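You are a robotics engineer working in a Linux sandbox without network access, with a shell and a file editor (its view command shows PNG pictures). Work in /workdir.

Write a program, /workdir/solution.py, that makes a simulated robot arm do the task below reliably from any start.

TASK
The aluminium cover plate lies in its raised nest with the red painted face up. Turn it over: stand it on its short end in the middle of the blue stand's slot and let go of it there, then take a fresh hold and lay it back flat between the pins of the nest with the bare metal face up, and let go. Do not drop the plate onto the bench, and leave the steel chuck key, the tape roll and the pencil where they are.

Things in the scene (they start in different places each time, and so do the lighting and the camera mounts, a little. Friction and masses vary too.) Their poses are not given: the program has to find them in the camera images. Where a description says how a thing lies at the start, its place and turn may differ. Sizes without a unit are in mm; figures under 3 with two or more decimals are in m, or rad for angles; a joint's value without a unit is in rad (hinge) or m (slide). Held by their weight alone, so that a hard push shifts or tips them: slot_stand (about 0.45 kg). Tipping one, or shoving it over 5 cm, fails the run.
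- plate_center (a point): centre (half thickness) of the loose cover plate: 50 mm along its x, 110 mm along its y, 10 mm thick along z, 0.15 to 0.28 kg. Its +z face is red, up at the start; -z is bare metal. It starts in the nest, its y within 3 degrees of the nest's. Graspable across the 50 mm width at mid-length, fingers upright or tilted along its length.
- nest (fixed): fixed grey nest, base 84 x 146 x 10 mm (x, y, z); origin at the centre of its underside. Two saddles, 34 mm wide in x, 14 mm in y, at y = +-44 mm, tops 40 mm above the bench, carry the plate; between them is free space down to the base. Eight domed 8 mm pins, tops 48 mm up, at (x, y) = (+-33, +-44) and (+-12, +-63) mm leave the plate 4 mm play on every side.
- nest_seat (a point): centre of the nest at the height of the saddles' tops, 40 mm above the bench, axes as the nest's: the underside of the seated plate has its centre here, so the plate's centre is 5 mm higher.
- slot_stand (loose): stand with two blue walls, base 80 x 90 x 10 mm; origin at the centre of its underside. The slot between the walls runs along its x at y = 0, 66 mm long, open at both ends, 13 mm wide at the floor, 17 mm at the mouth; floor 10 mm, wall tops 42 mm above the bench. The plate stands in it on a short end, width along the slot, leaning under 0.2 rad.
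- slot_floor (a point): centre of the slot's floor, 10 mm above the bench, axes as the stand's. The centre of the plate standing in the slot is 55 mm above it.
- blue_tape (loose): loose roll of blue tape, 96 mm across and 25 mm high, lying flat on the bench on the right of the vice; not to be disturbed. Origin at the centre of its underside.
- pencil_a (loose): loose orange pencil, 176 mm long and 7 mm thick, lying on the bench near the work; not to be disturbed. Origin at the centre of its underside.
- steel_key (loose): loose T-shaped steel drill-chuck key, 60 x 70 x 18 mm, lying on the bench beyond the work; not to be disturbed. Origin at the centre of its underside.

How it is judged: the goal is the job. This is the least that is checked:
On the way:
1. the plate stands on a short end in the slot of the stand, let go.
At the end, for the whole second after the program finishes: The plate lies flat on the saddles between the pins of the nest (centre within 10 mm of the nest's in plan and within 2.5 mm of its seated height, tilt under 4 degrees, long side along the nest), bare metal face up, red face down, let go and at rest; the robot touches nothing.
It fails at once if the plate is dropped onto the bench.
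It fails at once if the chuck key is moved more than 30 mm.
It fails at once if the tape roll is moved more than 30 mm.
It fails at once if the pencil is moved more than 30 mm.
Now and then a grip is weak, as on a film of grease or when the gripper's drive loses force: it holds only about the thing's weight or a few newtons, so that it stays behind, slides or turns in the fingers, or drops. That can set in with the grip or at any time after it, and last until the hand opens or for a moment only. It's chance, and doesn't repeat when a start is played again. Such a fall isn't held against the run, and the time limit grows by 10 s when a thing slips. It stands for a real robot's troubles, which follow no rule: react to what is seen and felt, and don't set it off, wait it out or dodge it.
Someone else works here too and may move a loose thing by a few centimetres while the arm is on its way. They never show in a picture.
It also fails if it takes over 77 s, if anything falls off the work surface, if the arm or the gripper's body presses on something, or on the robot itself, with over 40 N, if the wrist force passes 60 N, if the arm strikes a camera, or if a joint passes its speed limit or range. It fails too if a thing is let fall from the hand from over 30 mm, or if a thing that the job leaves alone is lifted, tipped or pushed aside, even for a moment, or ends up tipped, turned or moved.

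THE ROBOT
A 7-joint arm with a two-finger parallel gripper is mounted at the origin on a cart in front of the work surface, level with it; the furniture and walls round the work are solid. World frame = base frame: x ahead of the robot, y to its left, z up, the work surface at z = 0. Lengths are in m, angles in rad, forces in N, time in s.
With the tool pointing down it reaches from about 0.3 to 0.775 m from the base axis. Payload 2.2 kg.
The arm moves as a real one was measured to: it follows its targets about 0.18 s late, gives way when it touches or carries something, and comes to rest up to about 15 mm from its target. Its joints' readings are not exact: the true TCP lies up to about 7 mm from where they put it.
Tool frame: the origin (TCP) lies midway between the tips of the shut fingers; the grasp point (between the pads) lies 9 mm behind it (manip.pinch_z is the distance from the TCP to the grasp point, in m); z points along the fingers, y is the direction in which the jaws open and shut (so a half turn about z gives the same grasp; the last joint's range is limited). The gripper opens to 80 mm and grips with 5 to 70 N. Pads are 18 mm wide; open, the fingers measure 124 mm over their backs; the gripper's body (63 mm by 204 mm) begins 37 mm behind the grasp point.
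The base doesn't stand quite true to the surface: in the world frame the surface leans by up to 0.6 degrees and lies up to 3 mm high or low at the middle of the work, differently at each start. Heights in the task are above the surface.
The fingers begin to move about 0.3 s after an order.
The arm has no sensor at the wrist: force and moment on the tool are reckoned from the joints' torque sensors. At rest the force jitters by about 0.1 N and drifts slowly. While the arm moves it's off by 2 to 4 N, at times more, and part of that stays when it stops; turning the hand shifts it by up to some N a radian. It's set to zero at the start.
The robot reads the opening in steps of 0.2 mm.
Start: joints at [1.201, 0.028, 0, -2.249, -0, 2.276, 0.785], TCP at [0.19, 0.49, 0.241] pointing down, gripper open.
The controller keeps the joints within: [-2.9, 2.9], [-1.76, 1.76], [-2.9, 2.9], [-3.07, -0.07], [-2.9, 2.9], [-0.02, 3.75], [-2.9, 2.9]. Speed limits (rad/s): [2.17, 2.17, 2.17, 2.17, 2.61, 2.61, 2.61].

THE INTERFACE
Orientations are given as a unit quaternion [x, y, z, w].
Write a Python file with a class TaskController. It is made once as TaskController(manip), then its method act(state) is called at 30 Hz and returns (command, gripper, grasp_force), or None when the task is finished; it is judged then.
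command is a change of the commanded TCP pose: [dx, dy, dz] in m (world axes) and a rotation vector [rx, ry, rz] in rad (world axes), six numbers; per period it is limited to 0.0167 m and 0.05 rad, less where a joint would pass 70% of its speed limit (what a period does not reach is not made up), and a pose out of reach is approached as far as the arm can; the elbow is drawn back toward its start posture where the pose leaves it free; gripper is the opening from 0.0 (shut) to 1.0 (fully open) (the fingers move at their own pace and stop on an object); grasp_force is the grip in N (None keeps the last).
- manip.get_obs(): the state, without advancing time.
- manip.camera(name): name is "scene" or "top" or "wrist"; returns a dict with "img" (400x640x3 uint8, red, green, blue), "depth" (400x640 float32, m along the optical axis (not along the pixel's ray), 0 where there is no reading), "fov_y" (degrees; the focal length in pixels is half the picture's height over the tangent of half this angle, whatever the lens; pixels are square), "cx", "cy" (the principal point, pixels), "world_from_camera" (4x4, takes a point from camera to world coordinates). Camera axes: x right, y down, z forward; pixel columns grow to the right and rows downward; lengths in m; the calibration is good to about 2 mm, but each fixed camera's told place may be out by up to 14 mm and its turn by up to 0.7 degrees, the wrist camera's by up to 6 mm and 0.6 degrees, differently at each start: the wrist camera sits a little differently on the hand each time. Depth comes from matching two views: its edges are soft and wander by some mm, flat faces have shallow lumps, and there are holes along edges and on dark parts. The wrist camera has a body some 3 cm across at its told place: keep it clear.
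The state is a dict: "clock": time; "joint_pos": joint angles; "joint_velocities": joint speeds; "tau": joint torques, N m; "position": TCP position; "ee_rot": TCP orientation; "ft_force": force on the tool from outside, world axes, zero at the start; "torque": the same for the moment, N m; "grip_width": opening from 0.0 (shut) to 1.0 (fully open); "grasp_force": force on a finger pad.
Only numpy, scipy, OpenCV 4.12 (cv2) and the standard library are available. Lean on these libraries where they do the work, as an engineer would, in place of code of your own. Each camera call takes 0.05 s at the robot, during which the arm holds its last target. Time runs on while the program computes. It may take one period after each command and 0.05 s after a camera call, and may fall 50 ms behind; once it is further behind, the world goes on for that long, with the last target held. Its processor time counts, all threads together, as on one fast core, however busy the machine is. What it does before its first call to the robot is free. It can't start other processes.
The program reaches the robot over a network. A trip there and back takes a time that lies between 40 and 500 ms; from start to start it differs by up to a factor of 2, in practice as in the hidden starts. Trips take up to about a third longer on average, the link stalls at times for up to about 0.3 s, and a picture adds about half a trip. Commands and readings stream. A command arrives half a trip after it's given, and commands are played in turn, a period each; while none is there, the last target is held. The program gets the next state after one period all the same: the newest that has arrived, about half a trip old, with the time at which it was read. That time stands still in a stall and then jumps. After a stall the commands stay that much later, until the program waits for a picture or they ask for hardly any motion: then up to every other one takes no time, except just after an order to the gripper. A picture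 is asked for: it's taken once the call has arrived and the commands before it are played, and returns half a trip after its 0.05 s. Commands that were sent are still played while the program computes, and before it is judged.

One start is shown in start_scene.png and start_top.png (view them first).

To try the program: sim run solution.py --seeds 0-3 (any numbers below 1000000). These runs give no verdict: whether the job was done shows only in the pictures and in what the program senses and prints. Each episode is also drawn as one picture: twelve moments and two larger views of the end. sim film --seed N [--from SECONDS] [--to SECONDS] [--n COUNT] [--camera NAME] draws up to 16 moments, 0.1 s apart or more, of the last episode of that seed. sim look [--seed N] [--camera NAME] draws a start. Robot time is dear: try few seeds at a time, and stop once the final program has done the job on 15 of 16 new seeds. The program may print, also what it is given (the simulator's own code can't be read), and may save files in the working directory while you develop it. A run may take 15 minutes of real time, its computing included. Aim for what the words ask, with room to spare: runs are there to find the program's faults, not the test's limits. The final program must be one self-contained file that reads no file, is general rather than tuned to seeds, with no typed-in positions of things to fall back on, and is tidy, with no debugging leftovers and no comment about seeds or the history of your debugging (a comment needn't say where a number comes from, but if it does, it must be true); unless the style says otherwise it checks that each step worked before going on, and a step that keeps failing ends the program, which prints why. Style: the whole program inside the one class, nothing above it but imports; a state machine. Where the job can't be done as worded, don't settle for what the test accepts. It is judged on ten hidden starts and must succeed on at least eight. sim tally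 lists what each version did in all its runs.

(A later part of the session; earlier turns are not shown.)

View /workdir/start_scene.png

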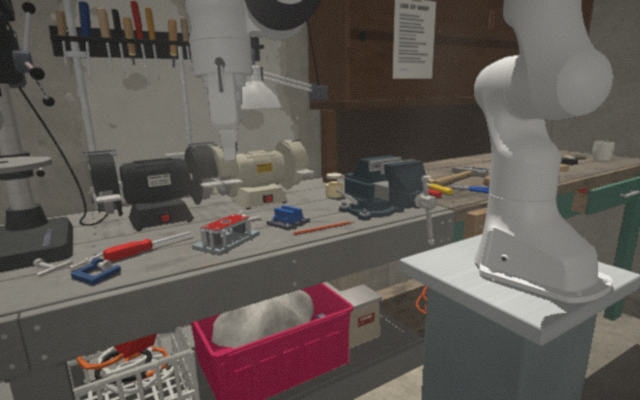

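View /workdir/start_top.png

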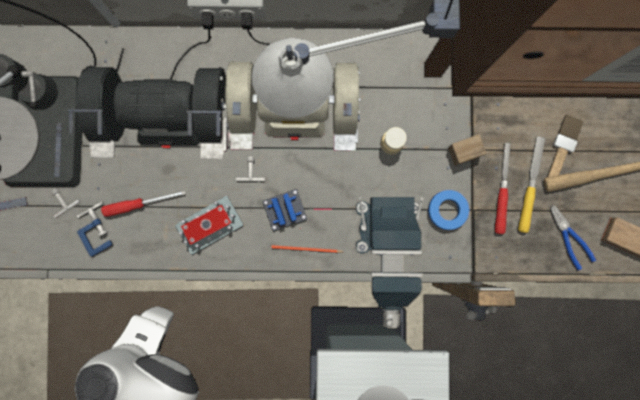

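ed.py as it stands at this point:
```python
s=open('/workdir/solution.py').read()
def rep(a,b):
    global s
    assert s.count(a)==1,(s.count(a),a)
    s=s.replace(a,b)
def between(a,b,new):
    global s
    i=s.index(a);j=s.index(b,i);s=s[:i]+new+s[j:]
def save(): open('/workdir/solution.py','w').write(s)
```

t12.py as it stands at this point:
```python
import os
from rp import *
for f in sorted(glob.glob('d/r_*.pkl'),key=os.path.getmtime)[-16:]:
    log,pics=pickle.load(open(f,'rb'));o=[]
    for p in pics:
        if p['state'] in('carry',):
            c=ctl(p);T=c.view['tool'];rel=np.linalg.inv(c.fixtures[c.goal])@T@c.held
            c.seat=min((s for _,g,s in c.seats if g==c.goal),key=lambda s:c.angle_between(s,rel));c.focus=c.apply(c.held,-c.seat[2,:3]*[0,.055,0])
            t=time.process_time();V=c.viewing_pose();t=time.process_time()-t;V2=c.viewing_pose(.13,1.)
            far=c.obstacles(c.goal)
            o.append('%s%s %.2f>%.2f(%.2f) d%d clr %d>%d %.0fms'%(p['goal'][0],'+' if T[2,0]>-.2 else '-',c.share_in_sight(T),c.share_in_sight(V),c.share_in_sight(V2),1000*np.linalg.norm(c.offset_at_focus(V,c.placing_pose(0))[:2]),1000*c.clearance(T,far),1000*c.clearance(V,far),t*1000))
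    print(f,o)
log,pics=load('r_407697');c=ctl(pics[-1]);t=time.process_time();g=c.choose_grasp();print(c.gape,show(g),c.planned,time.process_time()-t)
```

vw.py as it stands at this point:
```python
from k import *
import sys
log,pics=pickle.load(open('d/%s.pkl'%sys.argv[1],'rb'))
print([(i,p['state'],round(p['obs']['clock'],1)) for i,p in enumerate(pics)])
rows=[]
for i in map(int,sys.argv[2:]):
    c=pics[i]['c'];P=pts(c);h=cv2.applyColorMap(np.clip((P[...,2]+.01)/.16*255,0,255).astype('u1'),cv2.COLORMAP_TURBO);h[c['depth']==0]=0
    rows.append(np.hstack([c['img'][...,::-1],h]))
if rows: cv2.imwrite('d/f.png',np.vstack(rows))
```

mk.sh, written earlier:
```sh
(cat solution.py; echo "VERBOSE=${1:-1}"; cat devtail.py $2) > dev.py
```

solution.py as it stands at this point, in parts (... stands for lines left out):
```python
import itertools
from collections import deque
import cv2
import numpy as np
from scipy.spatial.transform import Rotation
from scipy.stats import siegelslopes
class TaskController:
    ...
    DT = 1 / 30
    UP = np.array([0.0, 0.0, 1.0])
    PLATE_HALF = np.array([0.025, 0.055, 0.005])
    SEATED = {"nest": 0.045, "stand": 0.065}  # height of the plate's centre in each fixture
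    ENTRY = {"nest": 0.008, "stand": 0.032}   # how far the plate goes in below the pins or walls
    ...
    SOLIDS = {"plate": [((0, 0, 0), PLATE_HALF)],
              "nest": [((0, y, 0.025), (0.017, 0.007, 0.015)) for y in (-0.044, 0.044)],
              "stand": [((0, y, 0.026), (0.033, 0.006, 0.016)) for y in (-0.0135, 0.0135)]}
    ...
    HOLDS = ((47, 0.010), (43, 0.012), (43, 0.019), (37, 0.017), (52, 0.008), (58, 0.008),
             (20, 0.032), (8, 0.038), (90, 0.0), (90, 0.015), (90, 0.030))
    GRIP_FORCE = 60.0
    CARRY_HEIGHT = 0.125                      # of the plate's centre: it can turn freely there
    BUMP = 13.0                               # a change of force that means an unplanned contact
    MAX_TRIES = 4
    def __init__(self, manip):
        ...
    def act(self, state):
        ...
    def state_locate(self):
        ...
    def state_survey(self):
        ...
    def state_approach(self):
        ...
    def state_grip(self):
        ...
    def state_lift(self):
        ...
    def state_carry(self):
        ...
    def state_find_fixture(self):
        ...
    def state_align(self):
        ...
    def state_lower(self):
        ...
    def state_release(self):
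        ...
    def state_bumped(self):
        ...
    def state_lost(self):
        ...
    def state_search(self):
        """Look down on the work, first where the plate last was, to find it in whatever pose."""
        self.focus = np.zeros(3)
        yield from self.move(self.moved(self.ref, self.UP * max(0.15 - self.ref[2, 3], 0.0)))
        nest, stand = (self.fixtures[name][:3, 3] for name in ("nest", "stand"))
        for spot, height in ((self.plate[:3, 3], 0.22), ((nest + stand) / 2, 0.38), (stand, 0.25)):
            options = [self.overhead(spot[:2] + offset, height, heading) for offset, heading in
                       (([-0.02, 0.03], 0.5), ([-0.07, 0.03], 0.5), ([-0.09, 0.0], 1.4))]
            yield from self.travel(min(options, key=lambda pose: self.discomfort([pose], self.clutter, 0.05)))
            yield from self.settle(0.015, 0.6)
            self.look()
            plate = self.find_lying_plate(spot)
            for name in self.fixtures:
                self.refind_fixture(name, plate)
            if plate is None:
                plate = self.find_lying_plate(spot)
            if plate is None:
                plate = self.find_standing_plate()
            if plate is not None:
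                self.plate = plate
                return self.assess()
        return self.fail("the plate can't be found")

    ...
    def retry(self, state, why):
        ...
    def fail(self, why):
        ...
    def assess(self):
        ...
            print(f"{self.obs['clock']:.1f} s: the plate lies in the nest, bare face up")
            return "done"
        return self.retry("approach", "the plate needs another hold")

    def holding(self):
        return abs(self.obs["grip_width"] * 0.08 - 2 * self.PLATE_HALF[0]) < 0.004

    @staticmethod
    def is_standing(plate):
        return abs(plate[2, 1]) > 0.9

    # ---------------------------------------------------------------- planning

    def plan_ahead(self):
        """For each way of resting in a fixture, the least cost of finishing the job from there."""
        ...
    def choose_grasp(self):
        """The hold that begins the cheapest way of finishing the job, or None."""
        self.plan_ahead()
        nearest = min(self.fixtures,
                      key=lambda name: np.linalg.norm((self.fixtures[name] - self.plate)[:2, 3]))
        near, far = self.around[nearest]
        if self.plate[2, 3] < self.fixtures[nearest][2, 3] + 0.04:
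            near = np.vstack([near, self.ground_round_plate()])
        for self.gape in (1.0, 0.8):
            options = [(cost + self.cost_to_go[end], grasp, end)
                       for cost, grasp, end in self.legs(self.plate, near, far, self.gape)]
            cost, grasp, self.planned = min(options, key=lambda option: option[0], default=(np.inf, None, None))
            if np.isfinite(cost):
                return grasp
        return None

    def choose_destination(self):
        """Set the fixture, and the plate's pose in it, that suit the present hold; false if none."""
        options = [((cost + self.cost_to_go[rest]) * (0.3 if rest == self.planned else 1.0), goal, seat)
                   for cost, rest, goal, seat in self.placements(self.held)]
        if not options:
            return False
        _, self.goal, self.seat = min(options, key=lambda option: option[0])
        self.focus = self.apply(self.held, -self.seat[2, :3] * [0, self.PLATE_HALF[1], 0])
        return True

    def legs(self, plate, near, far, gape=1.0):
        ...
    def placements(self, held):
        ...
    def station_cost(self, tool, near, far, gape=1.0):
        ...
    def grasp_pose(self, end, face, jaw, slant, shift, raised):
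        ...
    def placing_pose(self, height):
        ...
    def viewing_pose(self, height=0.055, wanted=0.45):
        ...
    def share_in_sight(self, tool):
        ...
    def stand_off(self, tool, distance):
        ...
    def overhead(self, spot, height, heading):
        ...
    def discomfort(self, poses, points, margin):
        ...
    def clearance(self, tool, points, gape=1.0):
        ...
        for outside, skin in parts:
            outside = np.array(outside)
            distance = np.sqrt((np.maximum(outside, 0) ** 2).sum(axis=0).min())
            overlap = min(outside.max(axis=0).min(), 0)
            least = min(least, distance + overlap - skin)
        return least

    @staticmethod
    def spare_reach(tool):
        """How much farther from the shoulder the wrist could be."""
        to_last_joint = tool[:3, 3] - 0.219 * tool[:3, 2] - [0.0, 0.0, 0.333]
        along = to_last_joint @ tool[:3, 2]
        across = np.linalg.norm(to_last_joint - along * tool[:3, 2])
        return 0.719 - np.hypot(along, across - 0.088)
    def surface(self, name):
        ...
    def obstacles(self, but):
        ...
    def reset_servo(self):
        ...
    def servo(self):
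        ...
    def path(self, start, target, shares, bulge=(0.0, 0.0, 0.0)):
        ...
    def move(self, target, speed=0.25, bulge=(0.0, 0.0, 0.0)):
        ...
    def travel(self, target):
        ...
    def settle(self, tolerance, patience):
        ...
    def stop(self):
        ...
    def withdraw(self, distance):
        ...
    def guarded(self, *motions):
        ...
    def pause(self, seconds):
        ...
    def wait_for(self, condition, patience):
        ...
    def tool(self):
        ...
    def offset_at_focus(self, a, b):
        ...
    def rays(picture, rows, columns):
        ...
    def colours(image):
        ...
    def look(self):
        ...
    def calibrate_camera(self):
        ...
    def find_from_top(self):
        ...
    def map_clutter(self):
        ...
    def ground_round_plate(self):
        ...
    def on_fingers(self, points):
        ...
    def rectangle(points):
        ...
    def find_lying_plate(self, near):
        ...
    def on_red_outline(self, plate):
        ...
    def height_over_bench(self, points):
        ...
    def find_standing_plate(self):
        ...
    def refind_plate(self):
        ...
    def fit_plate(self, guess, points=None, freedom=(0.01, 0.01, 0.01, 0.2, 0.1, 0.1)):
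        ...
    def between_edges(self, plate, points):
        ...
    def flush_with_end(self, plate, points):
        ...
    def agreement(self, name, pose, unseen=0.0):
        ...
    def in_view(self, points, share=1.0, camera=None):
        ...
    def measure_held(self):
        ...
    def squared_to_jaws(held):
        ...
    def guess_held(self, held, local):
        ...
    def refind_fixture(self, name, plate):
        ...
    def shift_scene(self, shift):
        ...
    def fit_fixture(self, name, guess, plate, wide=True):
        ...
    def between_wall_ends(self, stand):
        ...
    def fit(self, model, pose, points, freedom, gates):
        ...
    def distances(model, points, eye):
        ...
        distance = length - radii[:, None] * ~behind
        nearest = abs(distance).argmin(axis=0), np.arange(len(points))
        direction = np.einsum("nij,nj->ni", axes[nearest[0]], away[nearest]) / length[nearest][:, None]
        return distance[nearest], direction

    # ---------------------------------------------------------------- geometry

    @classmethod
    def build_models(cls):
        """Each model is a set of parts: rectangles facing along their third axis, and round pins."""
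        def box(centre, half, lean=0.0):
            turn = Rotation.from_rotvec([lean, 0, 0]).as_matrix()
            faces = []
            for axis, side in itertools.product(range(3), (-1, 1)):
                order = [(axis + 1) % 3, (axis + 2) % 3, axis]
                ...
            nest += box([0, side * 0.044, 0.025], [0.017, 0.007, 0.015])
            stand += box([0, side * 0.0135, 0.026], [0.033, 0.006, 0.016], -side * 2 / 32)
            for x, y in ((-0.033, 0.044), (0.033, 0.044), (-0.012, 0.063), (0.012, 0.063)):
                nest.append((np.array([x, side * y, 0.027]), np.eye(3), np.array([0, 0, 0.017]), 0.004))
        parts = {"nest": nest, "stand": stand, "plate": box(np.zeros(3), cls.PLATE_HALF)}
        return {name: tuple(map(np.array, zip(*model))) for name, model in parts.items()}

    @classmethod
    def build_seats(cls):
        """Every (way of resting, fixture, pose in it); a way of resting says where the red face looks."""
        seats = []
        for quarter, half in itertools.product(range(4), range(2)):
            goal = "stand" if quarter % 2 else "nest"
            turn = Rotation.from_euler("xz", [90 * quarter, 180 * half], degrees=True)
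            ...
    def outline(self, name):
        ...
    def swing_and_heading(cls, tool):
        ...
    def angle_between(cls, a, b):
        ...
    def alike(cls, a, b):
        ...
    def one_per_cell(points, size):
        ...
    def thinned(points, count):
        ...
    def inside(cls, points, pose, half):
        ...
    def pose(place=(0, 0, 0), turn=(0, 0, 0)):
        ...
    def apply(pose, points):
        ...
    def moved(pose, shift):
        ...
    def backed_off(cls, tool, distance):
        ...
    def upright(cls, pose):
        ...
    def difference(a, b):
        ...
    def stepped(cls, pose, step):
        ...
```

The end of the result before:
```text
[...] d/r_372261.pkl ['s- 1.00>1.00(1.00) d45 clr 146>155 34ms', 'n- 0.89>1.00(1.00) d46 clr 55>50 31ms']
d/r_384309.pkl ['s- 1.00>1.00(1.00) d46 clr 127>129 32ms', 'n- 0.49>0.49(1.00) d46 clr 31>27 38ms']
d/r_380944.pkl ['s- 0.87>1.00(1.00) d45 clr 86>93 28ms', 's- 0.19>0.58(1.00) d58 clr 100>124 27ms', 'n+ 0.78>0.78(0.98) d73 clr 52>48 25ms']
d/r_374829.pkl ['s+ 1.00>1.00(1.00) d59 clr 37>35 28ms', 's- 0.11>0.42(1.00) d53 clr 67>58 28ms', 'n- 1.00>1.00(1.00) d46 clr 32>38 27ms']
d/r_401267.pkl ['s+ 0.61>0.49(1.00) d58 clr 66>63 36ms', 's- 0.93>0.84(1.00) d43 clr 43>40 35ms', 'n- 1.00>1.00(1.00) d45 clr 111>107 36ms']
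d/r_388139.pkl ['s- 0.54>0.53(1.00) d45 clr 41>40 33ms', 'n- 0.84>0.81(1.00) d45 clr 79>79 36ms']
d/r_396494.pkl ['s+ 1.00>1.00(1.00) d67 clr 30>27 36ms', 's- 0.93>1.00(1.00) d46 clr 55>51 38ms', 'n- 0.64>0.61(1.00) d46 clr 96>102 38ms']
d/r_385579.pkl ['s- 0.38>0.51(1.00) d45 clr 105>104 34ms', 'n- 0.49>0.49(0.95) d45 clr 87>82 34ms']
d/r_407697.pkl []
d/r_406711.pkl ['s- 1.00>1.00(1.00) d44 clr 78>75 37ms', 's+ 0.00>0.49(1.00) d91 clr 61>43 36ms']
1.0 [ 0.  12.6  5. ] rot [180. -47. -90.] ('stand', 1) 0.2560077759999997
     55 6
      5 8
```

```bash
cd /workdir && cat > e24.py <<'E'
from ed import *
between('''        if self.plate[2, 3] < self.fixtures[nearest][2, 3] + 0.04:''','''    def choose_destination''','''        gapes = [1.0]
        if self.plate[2, 3] < self.fixtures[nearest][2, 3] + 0.04:  # fallen, maybe close beside something
            near = np.vstack([near, self.ground_round_plate()])
            gapes.append(0.8)
        options = [(cost + self.cost_to_go[end] + 1.0 - gape, grasp, gape, end)
                   for gape in gapes for cost, grasp, end in self.legs(self.plate, near, far, gape)]
        if not any(np.isfinite(option[0]) for option in options):
            return None
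        _, grasp, self.gape, self.planned = min(options, key=lambda option: option[0])
        return grasp

''')
save()
E
python3 e24.py; python3 t12.py | tail -1; awk 'length>110{print FNR": "length": "$0}' solution.py; sh mk.sh 1 inj3.py; sim run dev.py --seeds 303,306
```

```text
0.8 [0.  5.6 5. ] rot [180. -47. -90.] ('stand', 1) 0.3192262010000002
seed 303: ran (51.85 s, 0.84 s of it while the program computed)
  peaks (forces smoothed over 0.04 s; joint_speed as a share of its limit): {'wrist_N': 5.31, 'joint_speed': 0.7}
  printed:
     0.0 None>survey err [-0.1  0.  -0. ] 
    mode False
     2.9 survey>approach err [-3.2 -3.7 -1.8] plate [463.4 477.1  42.3] [-0.6 -0.6 13.7]
     5.9 approach>grip err [-3.5 -3.3 -0.5] plate [455.4 478.2  43.3] [-0.6 -0.4 14.3]
     8.7 grip>lift err [1.8 0.6 0.6] [-42 clr 38]
     10.0 lift>carry err [ 10.8   9.  -14.5] 
       weak 11.1 carry 5 N
     11.4 carry>lost err [ 4.4 56.8  0.3] held None fix [457.2 236.7  -0.1] [-0.8 -0.5 27.1]
    11.8 s: the plate has slipped out of the fingers; going on with 'search'
     11.8 lost>search err [1.1 8.7 0.4] 
    13.8 s: the plate needs another hold; going on with 'approach'
     13.8 search>approach err [-5.5 -7.9 -5.8] plate [418.7 328.    9. ] [-176.3    4.   165.7]
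     16.9 approach>grip err [-2.9 10.2 21.9] plate [414.2 324.3   9.7] [-175.5    3.5  166. ]
     20.0 grip>lift err [2.  1.3 0.8] [-34 clr 117]
     21.5 lift>carry err [  8.5   3.3 -27.7] 
     25.1 carry>align err [-3.3 10.5 -0.3] held [1.3 0.  2. ] [ 38.   0. -90.] fix [463.4 245.1  -0.2] [ 0.1 -0.9 28.2]
     27.2 align>lower err [-1.2 -0.4  0.2] held [ 0.7 -0.   1.5] [ 38.   0. -90.] fix [461.9 244.8  -0.5] [ 0.1 -0.9 28.2]
     31.2 lower>release err [2.  0.5 9.7] [+52 clr 99] off [2.1 0.6 2.2] entry [-0.8 -0.4] max [2.2 1. ]
    33.1 s: the plate stands in the slot
     33.1 release>approach err [ 3.7  0.4 -4. ] rel [ 2.1 -0.7 67.1] [-90.   -0.1 179.3]
     35.4 approach>grip err [-4.  -2.8  1.6] plate [463.6 244.7  66.7] [ -90.1    1.2 -152.5]
     38.1 grip>lift err [1.9 2.6 1.4] [+47 clr 94]
     39.2 lift>carry err [  8.4   3.3 -16.1] 
     42.5 carry>align err [-1.4 -8.5  2.1] held [8.  0.  1.1] [ 42.9  -0.  -90. ] fix [456.9 479.6  -1.8] [-0.6 -0.2 12.5]
     44.9 align>lower err [-0.4 -0.7 -1.5] held [ 7.9 -0.   1. ] [ 42.8   0.  -90. ] fix [456.2 479.7  -1. ] [-0.6 -0.2 12.5]
     47.4 lower>release err [-1.1 -0.9 -1.2] [-42 clr 41] off [-1.1 -0.9 -0.2] entry [-0.7 -0.6] max [1.6 1. ]
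    49.8 s: the plate lies in the nest, bare face up
     49.8 release>done err [11.7  7.3 -4. ] rel [ 1.1  0.1 45.3] [179.9   0.2 179.9]
    file r_407697
seed 306: ran (38.95 s, 0.88 s of it while the program computed)
  peaks (forces smoothed over 0.04 s; joint_speed as a share of its limit): {'wrist_N': 5.4, 'joint_speed': 0.7}; upsets: ['slot_stand was moved 31 mm at 5.0 s']
  printed:
     0.0 None>survey err [-0.  0. -0.] 
    mode True
     3.0 survey>approach err [-6.7 -4.9 -0.3] plate [448.6 470.5  54.6] [ 0.  -1.6 27.2]
     6.0 approach>grip err [-2.7 -3.2  0.2] plate [441.1 467.7  50.8] [-0.5 -0.7 27.4]
     9.2 grip>lift err [1.5 0.9 0.5] [-43 clr 43]
     10.4 lift>carry err [ 11.8  10.8 -26.4] 
     13.6 carry>align err [-7.6  1.1 -2.9] held [ 8.7 -0.  -0.9] [137.   0.  90.] fix [462.6 231.7   6. ] [ 0.6 -2.   6.8]
     16.6 align>lower err [0.8 0.7 4.2] held [ 9.2 -0.  -0.5] [137.   0.  90.] fix [460.  232.1   5.7] [ 0.6 -2.   6.8]
     20.1 lower>release err [-2.6 -1.7 -2.2] [+46 clr 80] off [-2.7 -1.7  1.1] entry [-0.3 -0.6] max [4.  2.1]
    22.1 s: the plate stands in the slot
     22.1 release>approach err [ 3.2  1.4 -3.7] rel [ 3.6 -1.5 63.4] [-89.9   0.    0.2]
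     25.9 approach>grip err [-5.  -0.3  1.1] plate [456.  224.4  67.8] [-90.4   0.7   6.3]
     28.8 grip>lift err [2.5 0.5 0.6] [-47 clr 47]
     29.8 lift>carry err [ 13.    4.7 -14.8] 
       weak 30.9 carry 5 N
     31.2 carry>lost err [ 10.3 -54.4  -9.6] held None fix [433.9 464.4   4.7] [-0.3 -0.6 27.4]
    31.6 s: the plate has slipped out of the fingers; going on with 'search'
     31.6 lost>search err [-9.3 -9.8  1.1] 
    37.1 s: giving up: the plate can't be found
     37.1 search>failed err [ 5.4  5.5 -4.4] plate [445.8 303.2 138.6] [-113.6   -5.1   11.6]
    file r_406711
seed 303 drawn, picture: /workdir/pics/film_43_303.png
seed 306 drawn, picture: /workdir/pics/film_43_306.png
2 run
```

```bash
cd /workdir && python3 vw.py r_406711 10 11 12
```

View /workdir/d/f.png

```text
[(0, 'locate', 0.0), (1, 'locate', 0.0), (2, 'survey', 3.0), (3, 'approach', 6.0), (4, 'lift', 10.4), (5, 'carry', 13.6), (6, 'align', 16.6), (7, 'release', 22.1), (8, 'approach', 25.9), (9, 'lift', 29.8), (10, 'search', 33.4), (11, 'search', 35.3), (12, 'search', 37.1)]
```

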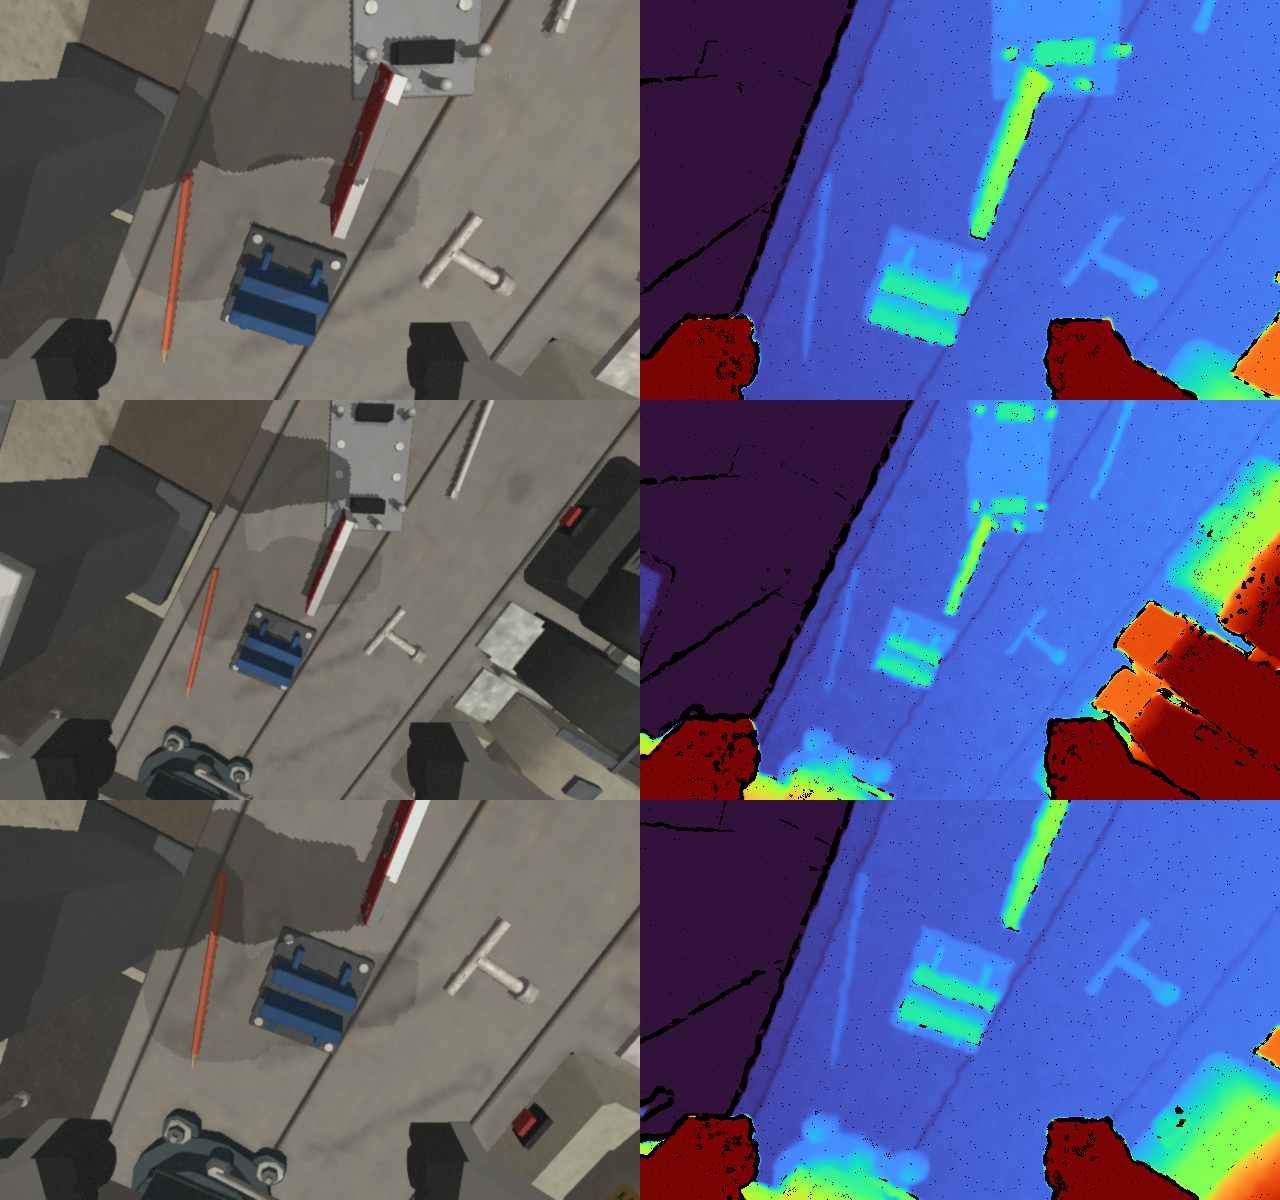

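```bash
cd /workdir && cat > e25.py <<'E'
from ed import *
rep('''self.fail("the plate can't be found")''','''self.fail("the plate can't be found lying on a face or standing in the slot")''')
rep('''"""Look down on the work, first where the plate last was, to find it in whatever pose."""''','''"""Look down on the work, first where the plate last was, to find it lying or in the slot."""''')
save()
E
python3 e25.py; sed -n 8,42p solution.py; python3 - <<'E'
import ast,re
s=open('/workdir/solution.py').read();t=ast.parse(s)
print([type(n).__name__ for n in t.body])
for f in t.body[-1].body:
    if isinstance(f,ast.FunctionDef):
        if not f.name.startswith(('state_','__','act')) and len(re.findall(r'\.'+f.name+r'\b',s))==0: print('unused',f.name)
        st={n.id for n in ast.walk(f) if isinstance(n,ast.Name) and isinstance(n.ctx,ast.Store)}|{a.arg for a in f.args.args}
        ld={n.id for n in ast.walk(f) if isinstance(n,ast.Name) and isinstance(n.ctx,ast.Load)}
        if st-ld-{'_'}: print(f.name,st-ld-{'_'})
for a in set(re.findall(r'self\.(\w+) =',s)):
    if len(re.findall(r'self\.'+a+r'\b(?! =)',s))==0: print('attr',a)
E
```

```text


class TaskController:
    """Turns the cover plate over by way of the slot stand.

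    The plate is held across its width with the fingers slanted along its length, so a quarter
    turn of the hand stands it in the slot and, after a fresh hold from the bare side, a second
    quarter turn lays it down. The holds are chosen for the room they leave round the hand. Before
    each precise move the wrist camera measures both the plate and its destination, with the hand
    already turned as it will be at the contact.

    Each `state_*` method is a generator that yields once per control period and returns the name
    of the next state. Poses are 4x4 matrices; the plate's +z is always its red face.
    """

    DT = 1 / 30
    UP = np.array([0.0, 0.0, 1.0])
    PLATE_HALF = np.array([0.025, 0.055, 0.005])
    SEATED = {"nest": 0.045, "stand": 0.065}  # height of the plate's centre in each fixture
    ENTRY = {"nest": 0.008, "stand": 0.032}   # how far the plate goes in below the pins or walls
    # Solid blocks (centre, half size) that no ray of a camera may pass through.
    SOLIDS = {"plate": [((0, 0, 0), PLATE_HALF)],
              "nest": [((0, y, 0.025), (0.017, 0.007, 0.015)) for y in (-0.044, 0.044)],
              "stand": [((0, y, 0.026), (0.033, 0.006, 0.016)) for y in (-0.0135, 0.0135)]}
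    # Holds: degrees between the fingers and the plate's length, and distance from its middle.
    HOLDS = ((47, 0.010), (43, 0.012), (43, 0.019), (37, 0.017), (52, 0.008), (58, 0.008),
             (20, 0.032), (8, 0.038), (90, 0.0), (90, 0.015), (90, 0.030))
    GRIP_FORCE = 60.0
    CARRY_HEIGHT = 0.125                      # of the plate's centre: it can turn freely there
    BUMP = 13.0                               # a change of force that means an unplanned contact
    MAX_TRIES = 4

    def __init__(self, manip):
        self.manip = manip
        self.models = self.build_models()
['Import', 'ImportFrom', 'Import', 'Import', 'ImportFrom', 'ImportFrom', 'ClassDef']
swing_and_heading {'cls'}
```

```bash
cd /workdir && cat > e26.py <<'E'
from ed import *
rep('''    @classmethod
    def swing_and_heading(cls, tool):''','''    @staticmethod
    def swing_and_heading(tool):''')
rep('''The holds are chosen for the room they leave round the hand. Before
    each precise move the wrist camera measures both the plate and its destination, with the hand
    already turned as it will be at the contact.''','''The holds are chosen for the room they leave round the hand; where
    one side is blocked, the plate is stood in the slot a second time, turned about. Before each
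    precise move the wrist camera measures both the plate and its destination, with the hand
    already turned as it will be at the contact.''')
save()
E
python3 e26.py; md5sum solution.py; sim run solution.py --seeds 400-403
```

```text
4bad839957abf1ba9925bb816e353813  solution.py
seed 400: ran (39.63 s, 0.28 s of it while the program computed)
  peaks (forces smoothed over 0.04 s; joint_speed as a share of its limit): {'wrist_N': 6.01, 'joint_speed': 0.58}
  printed:
    21.0 s: the plate stands in the slot
    38.0 s: the plate lies in the nest, bare face up
seed 401: ran (51.08 s, 0.67 s of it while the program computed)
  peaks (forces smoothed over 0.04 s; joint_speed as a share of its limit): {'wrist_N': 10.82, 'joint_speed': 0.58}; upsets: ['slot_stand was moved 19 mm at 20.6 s']
  printed:
    10.8 s: the plate has slipped out of the fingers; going on with 'search'
    12.8 s: the plate needs another hold; going on with 'approach'
    30.1 s: the plate stands in the slot
    49.3 s: the plate lies in the nest, bare face up
seed 402: ran (42.79 s, 0.53 s of it while the program computed)
  peaks (forces smoothed over 0.04 s; joint_speed as a share of its limit): {'wrist_N': 6.27, 'joint_speed': 0.58}; upsets: ['slot_stand was moved 20 mm at 4.9 s']
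  printed:
    22.2 s: the plate stands in the slot
    41.1 s: the plate lies in the nest, bare face up
seed 403: ran (45.53 s, 0.48 s of it while the program computed)
  peaks (forces smoothed over 0.04 s; joint_speed as a share of its limit): {'wrist_N': 7.26, 'joint_speed': 0.57}; upsets: ['slot_stand was moved 28 mm at 4.9 s']
  printed:
    22.5 s: the plate stands in the slot
    43.8 s: the plate lies in the nest, bare face up
seed 400 drawn, picture: /workdir/pics/film_47_400.png
seed 401 drawn, picture: /workdir/pics/film_47_401.png
seed 402 drawn, picture: /workdir/pics/film_47_402.png
seed 403 drawn, picture: /workdir/pics/film_47_403.png
4 run
```

```bash
cd /workdir && sim run solution.py --seeds 404-409
```

```text
seed 404: ran (45.3 s, 0.59 s of it while the program computed)
  peaks (forces smoothed over 0.04 s; joint_speed as a share of its limit): {'wrist_N': 5.66, 'joint_speed': 0.55}; upsets: ['slot_stand was moved 27 mm at 7.1 s']
  printed:
    22.7 s: the plate stands in the slot
    43.4 s: the plate lies in the nest, bare face up
seed 405: ran (43.52 s, 0.46 s of it while the program computed)
  peaks (forces smoothed over 0.04 s; joint_speed as a share of its limit): {'wrist_N': 5.35, 'joint_speed': 0.57}
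  printed:
    21.4 s: the plate stands in the slot
    41.7 s: the plate lies in the nest, bare face up
seed 406: ran (44.38 s, 0.48 s of it while the program computed)
  peaks (forces smoothed over 0.04 s; joint_speed as a share of its limit): {'wrist_N': 8.34, 'joint_speed': 0.57}
  printed:
    20.7 s: the plate stands in the slot
    42.7 s: the plate lies in the nest, bare face up
seed 407: ran (40.13 s, 0.42 s of it while the program computed)
  peaks (forces smoothed over 0.04 s; joint_speed as a share of its limit): {'wrist_N': 6.96, 'joint_speed': 0.58}
  printed:
    20.8 s: the plate stands in the slot
    38.5 s: the plate lies in the nest, bare face up
seed 408: ran (60.33 s, 0.71 s of it while the program computed)
  peaks (forces smoothed over 0.04 s; joint_speed as a share of its limit): {'wrist_N': 8.22, 'joint_speed': 0.69}; upsets: ['slot_stand was moved 26 mm at 4.7 s']
  printed:
    20.1 s: the plate stands in the slot
    40.6 s: the plate stands in the slot
    58.7 s: the plate lies in the nest, bare face up
seed 409: ran (52.28 s, 0.72 s of it while the program computed)
  peaks (forces smoothed over 0.04 s; joint_speed as a share of its limit): {'wrist_N': 10.9, 'joint_speed': 0.56}
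  printed:
    10.5 s: the plate has slipped out of the fingers; going on with 'search'
    12.4 s: the plate needs another hold; going on with 'approach'
    22.1 s: the plate has slipped in the fingers; going on with 'lift'
    32.4 s: the plate stands in the slot
    50.6 s: the plate lies in the nest, bare face up
seed 404 drawn, picture: /workdir/pics/film_53_404.png
seed 405 drawn, picture: /workdir/pics/film_53_405.png
seed 406 drawn, picture: /workdir/pics/film_53_406.png
seed 407 drawn, picture: /workdir/pics/film_53_407.png
seed 408 drawn, picture: /workdir/pics/film_53_408.png
seed 409 drawn, picture: /workdir/pics/film_53_409.png
6 run
```

```bash
cd /workdir && sim run solution.py --seeds 410-415
```

```text
seed 410: ran (43.6 s, 0.38 s of it while the program computed)
  peaks (forces smoothed over 0.04 s; joint_speed as a share of its limit): {'wrist_N': 8.68, 'joint_speed': 0.62}
  printed:
    21.8 s: the plate stands in the slot
    42.0 s: the plate lies in the nest, bare face up
seed 411: ran (41.76 s, 0.33 s of it while the program computed)
  peaks (forces smoothed over 0.04 s; joint_speed as a share of its limit): {'wrist_N': 5.63, 'joint_speed': 0.56}; upsets: ['slot_stand was moved 29 mm at 5.1 s']
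  printed:
    21.6 s: the plate stands in the slot
    40.0 s: the plate lies in the nest, bare face up
seed 412: ran (42.72 s, 0.36 s of it while the program computed)
  peaks (forces smoothed over 0.04 s; joint_speed as a share of its limit): {'wrist_N': 6.29, 'joint_speed': 0.67}
  printed:
    20.9 s: the plate stands in the slot
    41.1 s: the plate lies in the nest, bare face up
seed 413: ran (40.95 s, 0.52 s of it while the program computed)
  peaks (forces smoothed over 0.04 s; joint_speed as a share of its limit): {'wrist_N': 5.63, 'joint_speed': 0.67}; upsets: ['slot_stand was moved 29 mm at 8.0 s']
  printed:
    22.0 s: the plate stands in the slot
    39.3 s: the plate lies in the nest, bare face up
seed 414: ran (39.36 s, 0.38 s of it while the program computed)
  peaks (forces smoothed over 0.04 s; joint_speed as a share of its limit): {'wrist_N': 6.37, 'joint_speed': 0.61}
  printed:
    19.9 s: the plate stands in the slot
    37.6 s: the plate lies in the nest, bare face up
seed 415: ran (50.28 s, 0.68 s of it while the program computed)
  peaks (forces smoothed over 0.04 s; joint_speed as a share of its limit): {'wrist_N': 11.0, 'joint_speed': 0.57}
  printed:
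    10.6 s: the plate has slipped out of the fingers; going on with 'search'
    12.5 s: the plate needs another hold; going on with 'approach'
    29.3 s: the plate stands in the slot
    48.5 s: the plate lies in the nest, bare face up
seed 410 drawn, picture: /workdir/pics/film_59_410.png
seed 411 drawn, picture: /workdir/pics/film_59_411.png
seed 412 drawn, picture: /workdir/pics/film_59_412.png
seed 413 drawn, picture: /workdir/pics/film_59_413.png
seed 414 drawn, picture: /workdir/pics/film_59_414.png
seed 415 drawn, picture: /workdir/pics/film_59_415.png
6 run
```

```bash
cd /workdir && python3 - <<'E'
import cv2,glob,numpy as np
T=[];U=[]
for s in range(400,416):
    im=cv2.imread(glob.glob('pics/film_*_%d.png'%s)[-1]);w=cv2.resize(im[675:,:600],(400,300),interpolation=cv2.INTER_AREA);cv2.putText(w,str(s),(330,25),0,.9,(0,255,255),2);T.append(w)
cv2.imwrite('d/ends.png',np.vstack([np.hstack(T[i:i+4]) for i in range(0,16,4)]))
E
sim film --seed 409 --from 8 --to 33 --n 16 --camera wrist; sim tally | tail -8; md5sum solution.py
```

View /workdir/d/ends.png

```text
picture: /workdir/pics/part_1_409.png
version 10, dev.py: 1 runs, on seeds 7; peak wrist force 13 N, highest fall 47 mm, largest shift of a thing to be left alone 0 mm
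version 11, dev.py: 6 runs, on seeds 200-205; peak wrist force 21 N, highest fall 0 mm, largest shift of a thing to be left alone 0 mm
version 12, dev.py: 4 runs, on seeds 300-303; peak wrist force 8 N, highest fall 0 mm, largest shift of a thing to be left alone 0 mm
version 13, dev.py: 4 runs, on seeds 302,304-306; peak wrist force 8 N, highest fall 0 mm, largest shift of a thing to be left alone 0 mm
version 14, dev.py: 2 runs, on seeds 303-304; peak wrist force 6 N, highest fall 0 mm, largest shift of a thing to be left alone 0 mm
version 15, dev.py: 2 runs, on seeds 303,306; peak wrist force 6 N, highest fall 66 mm, largest shift of a thing to be left alone 0 mm
version 16, dev.py: 2 runs, on seeds 303,306; peak wrist force 5 N, highest fall 61 mm, largest shift of a thing to be left alone 0 mm
version 17, solution.py as it stands: 16 runs, on seeds 400-415; peak wrist force 11 N, highest fall 1 mm, largest shift of a thing to be left alone 0 mm
4bad839957abf1ba9925bb816e353813  solution.py
```

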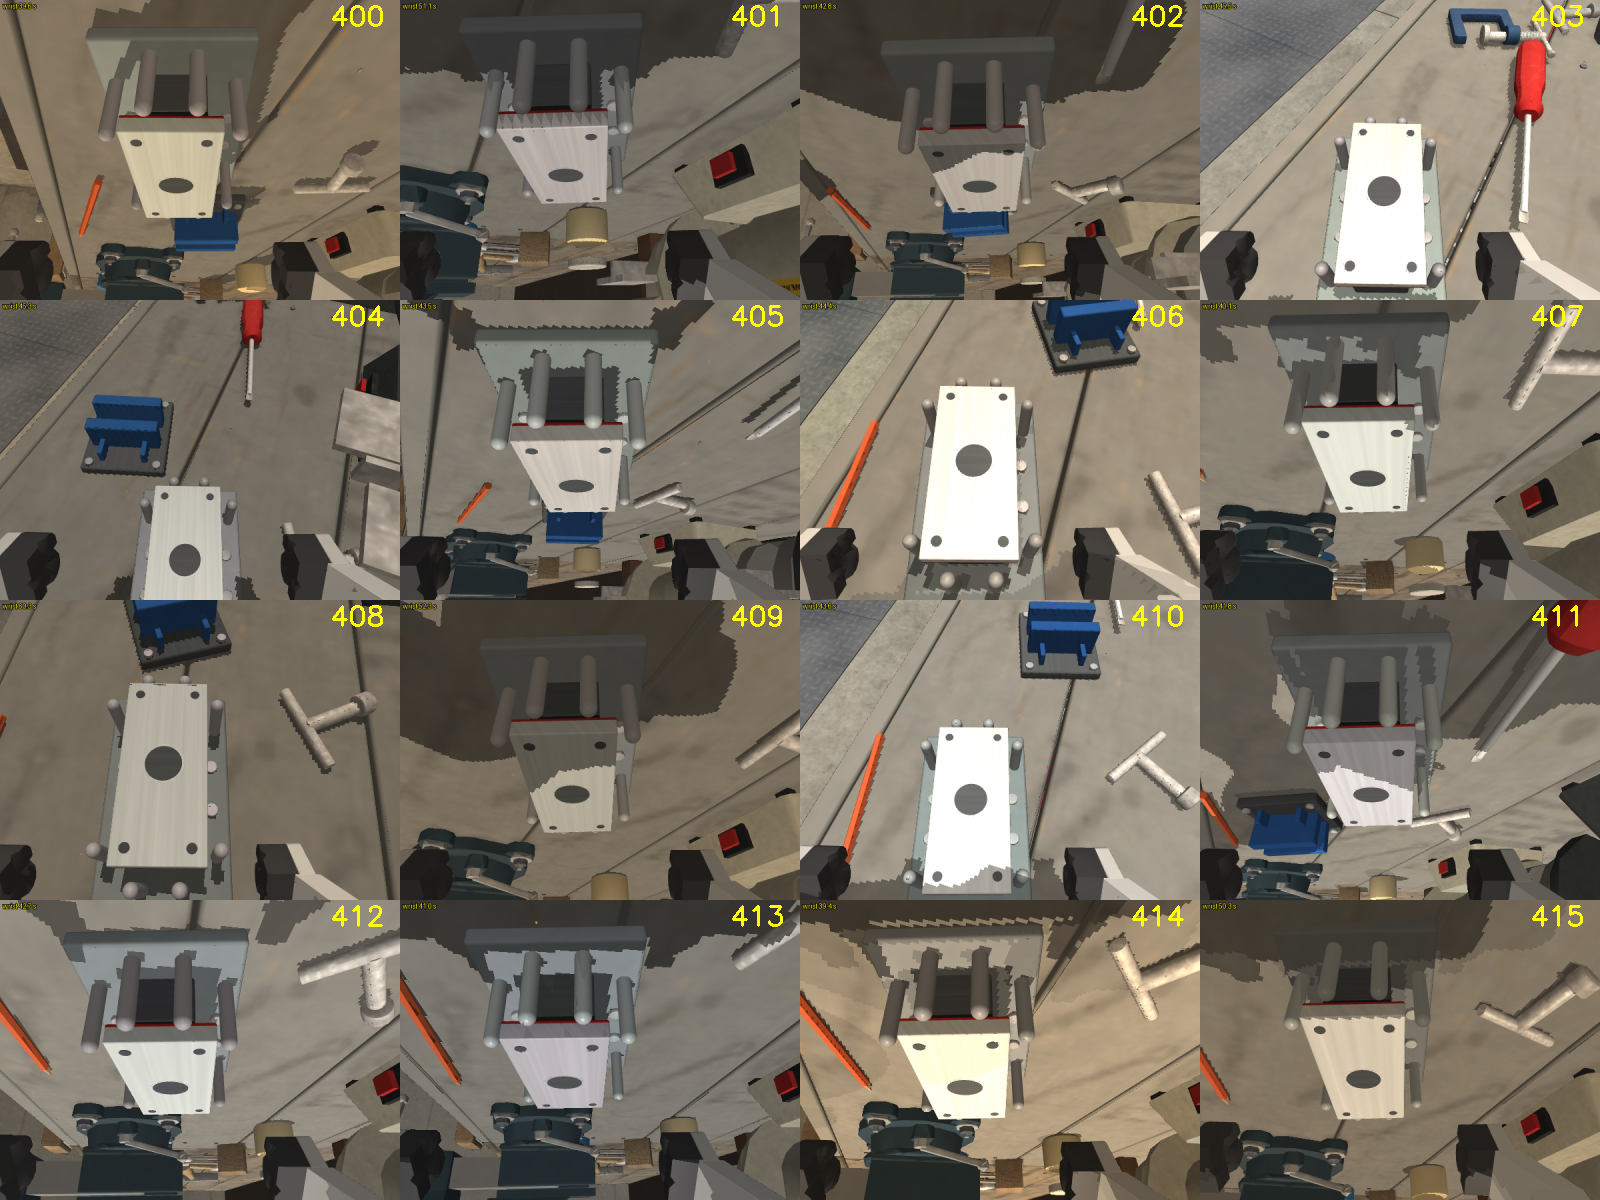

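View /workdir/pics/part_1_409.png

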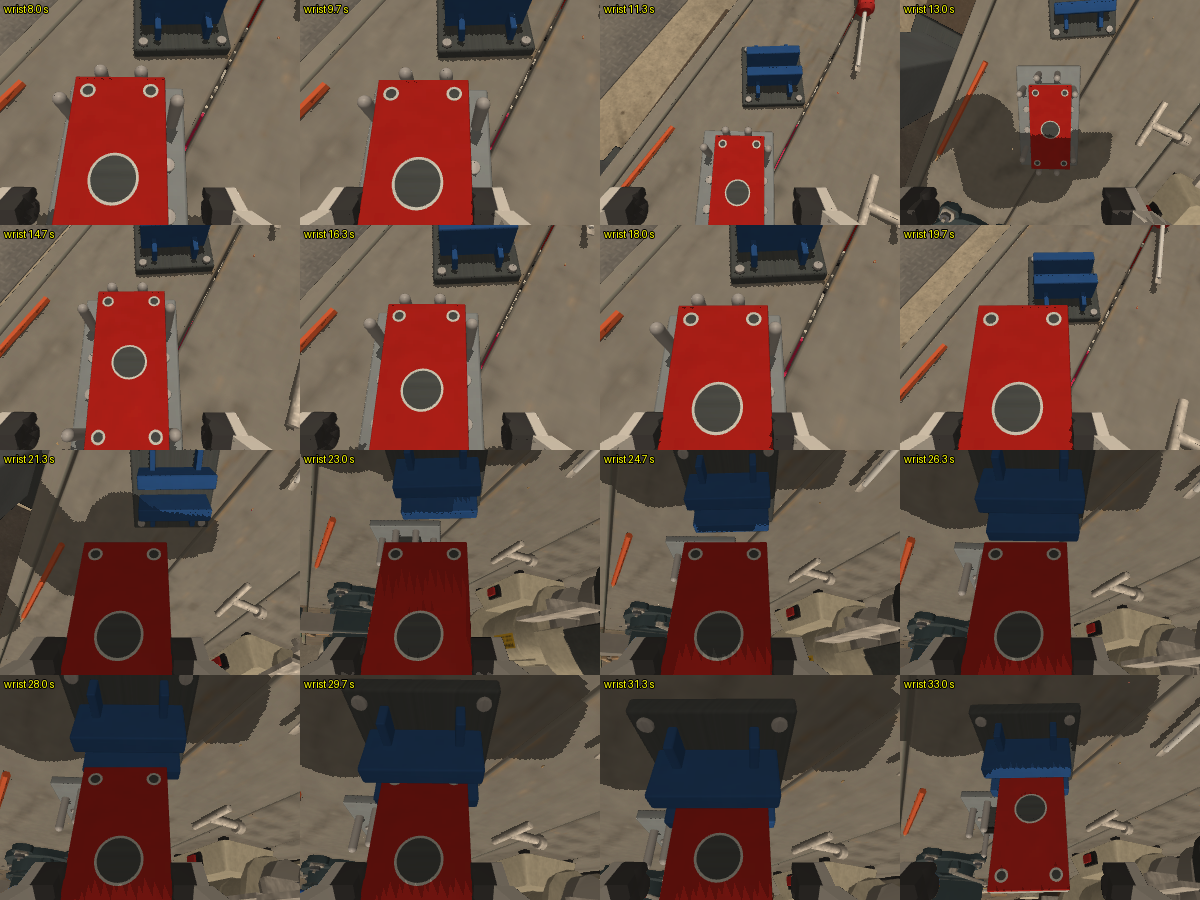

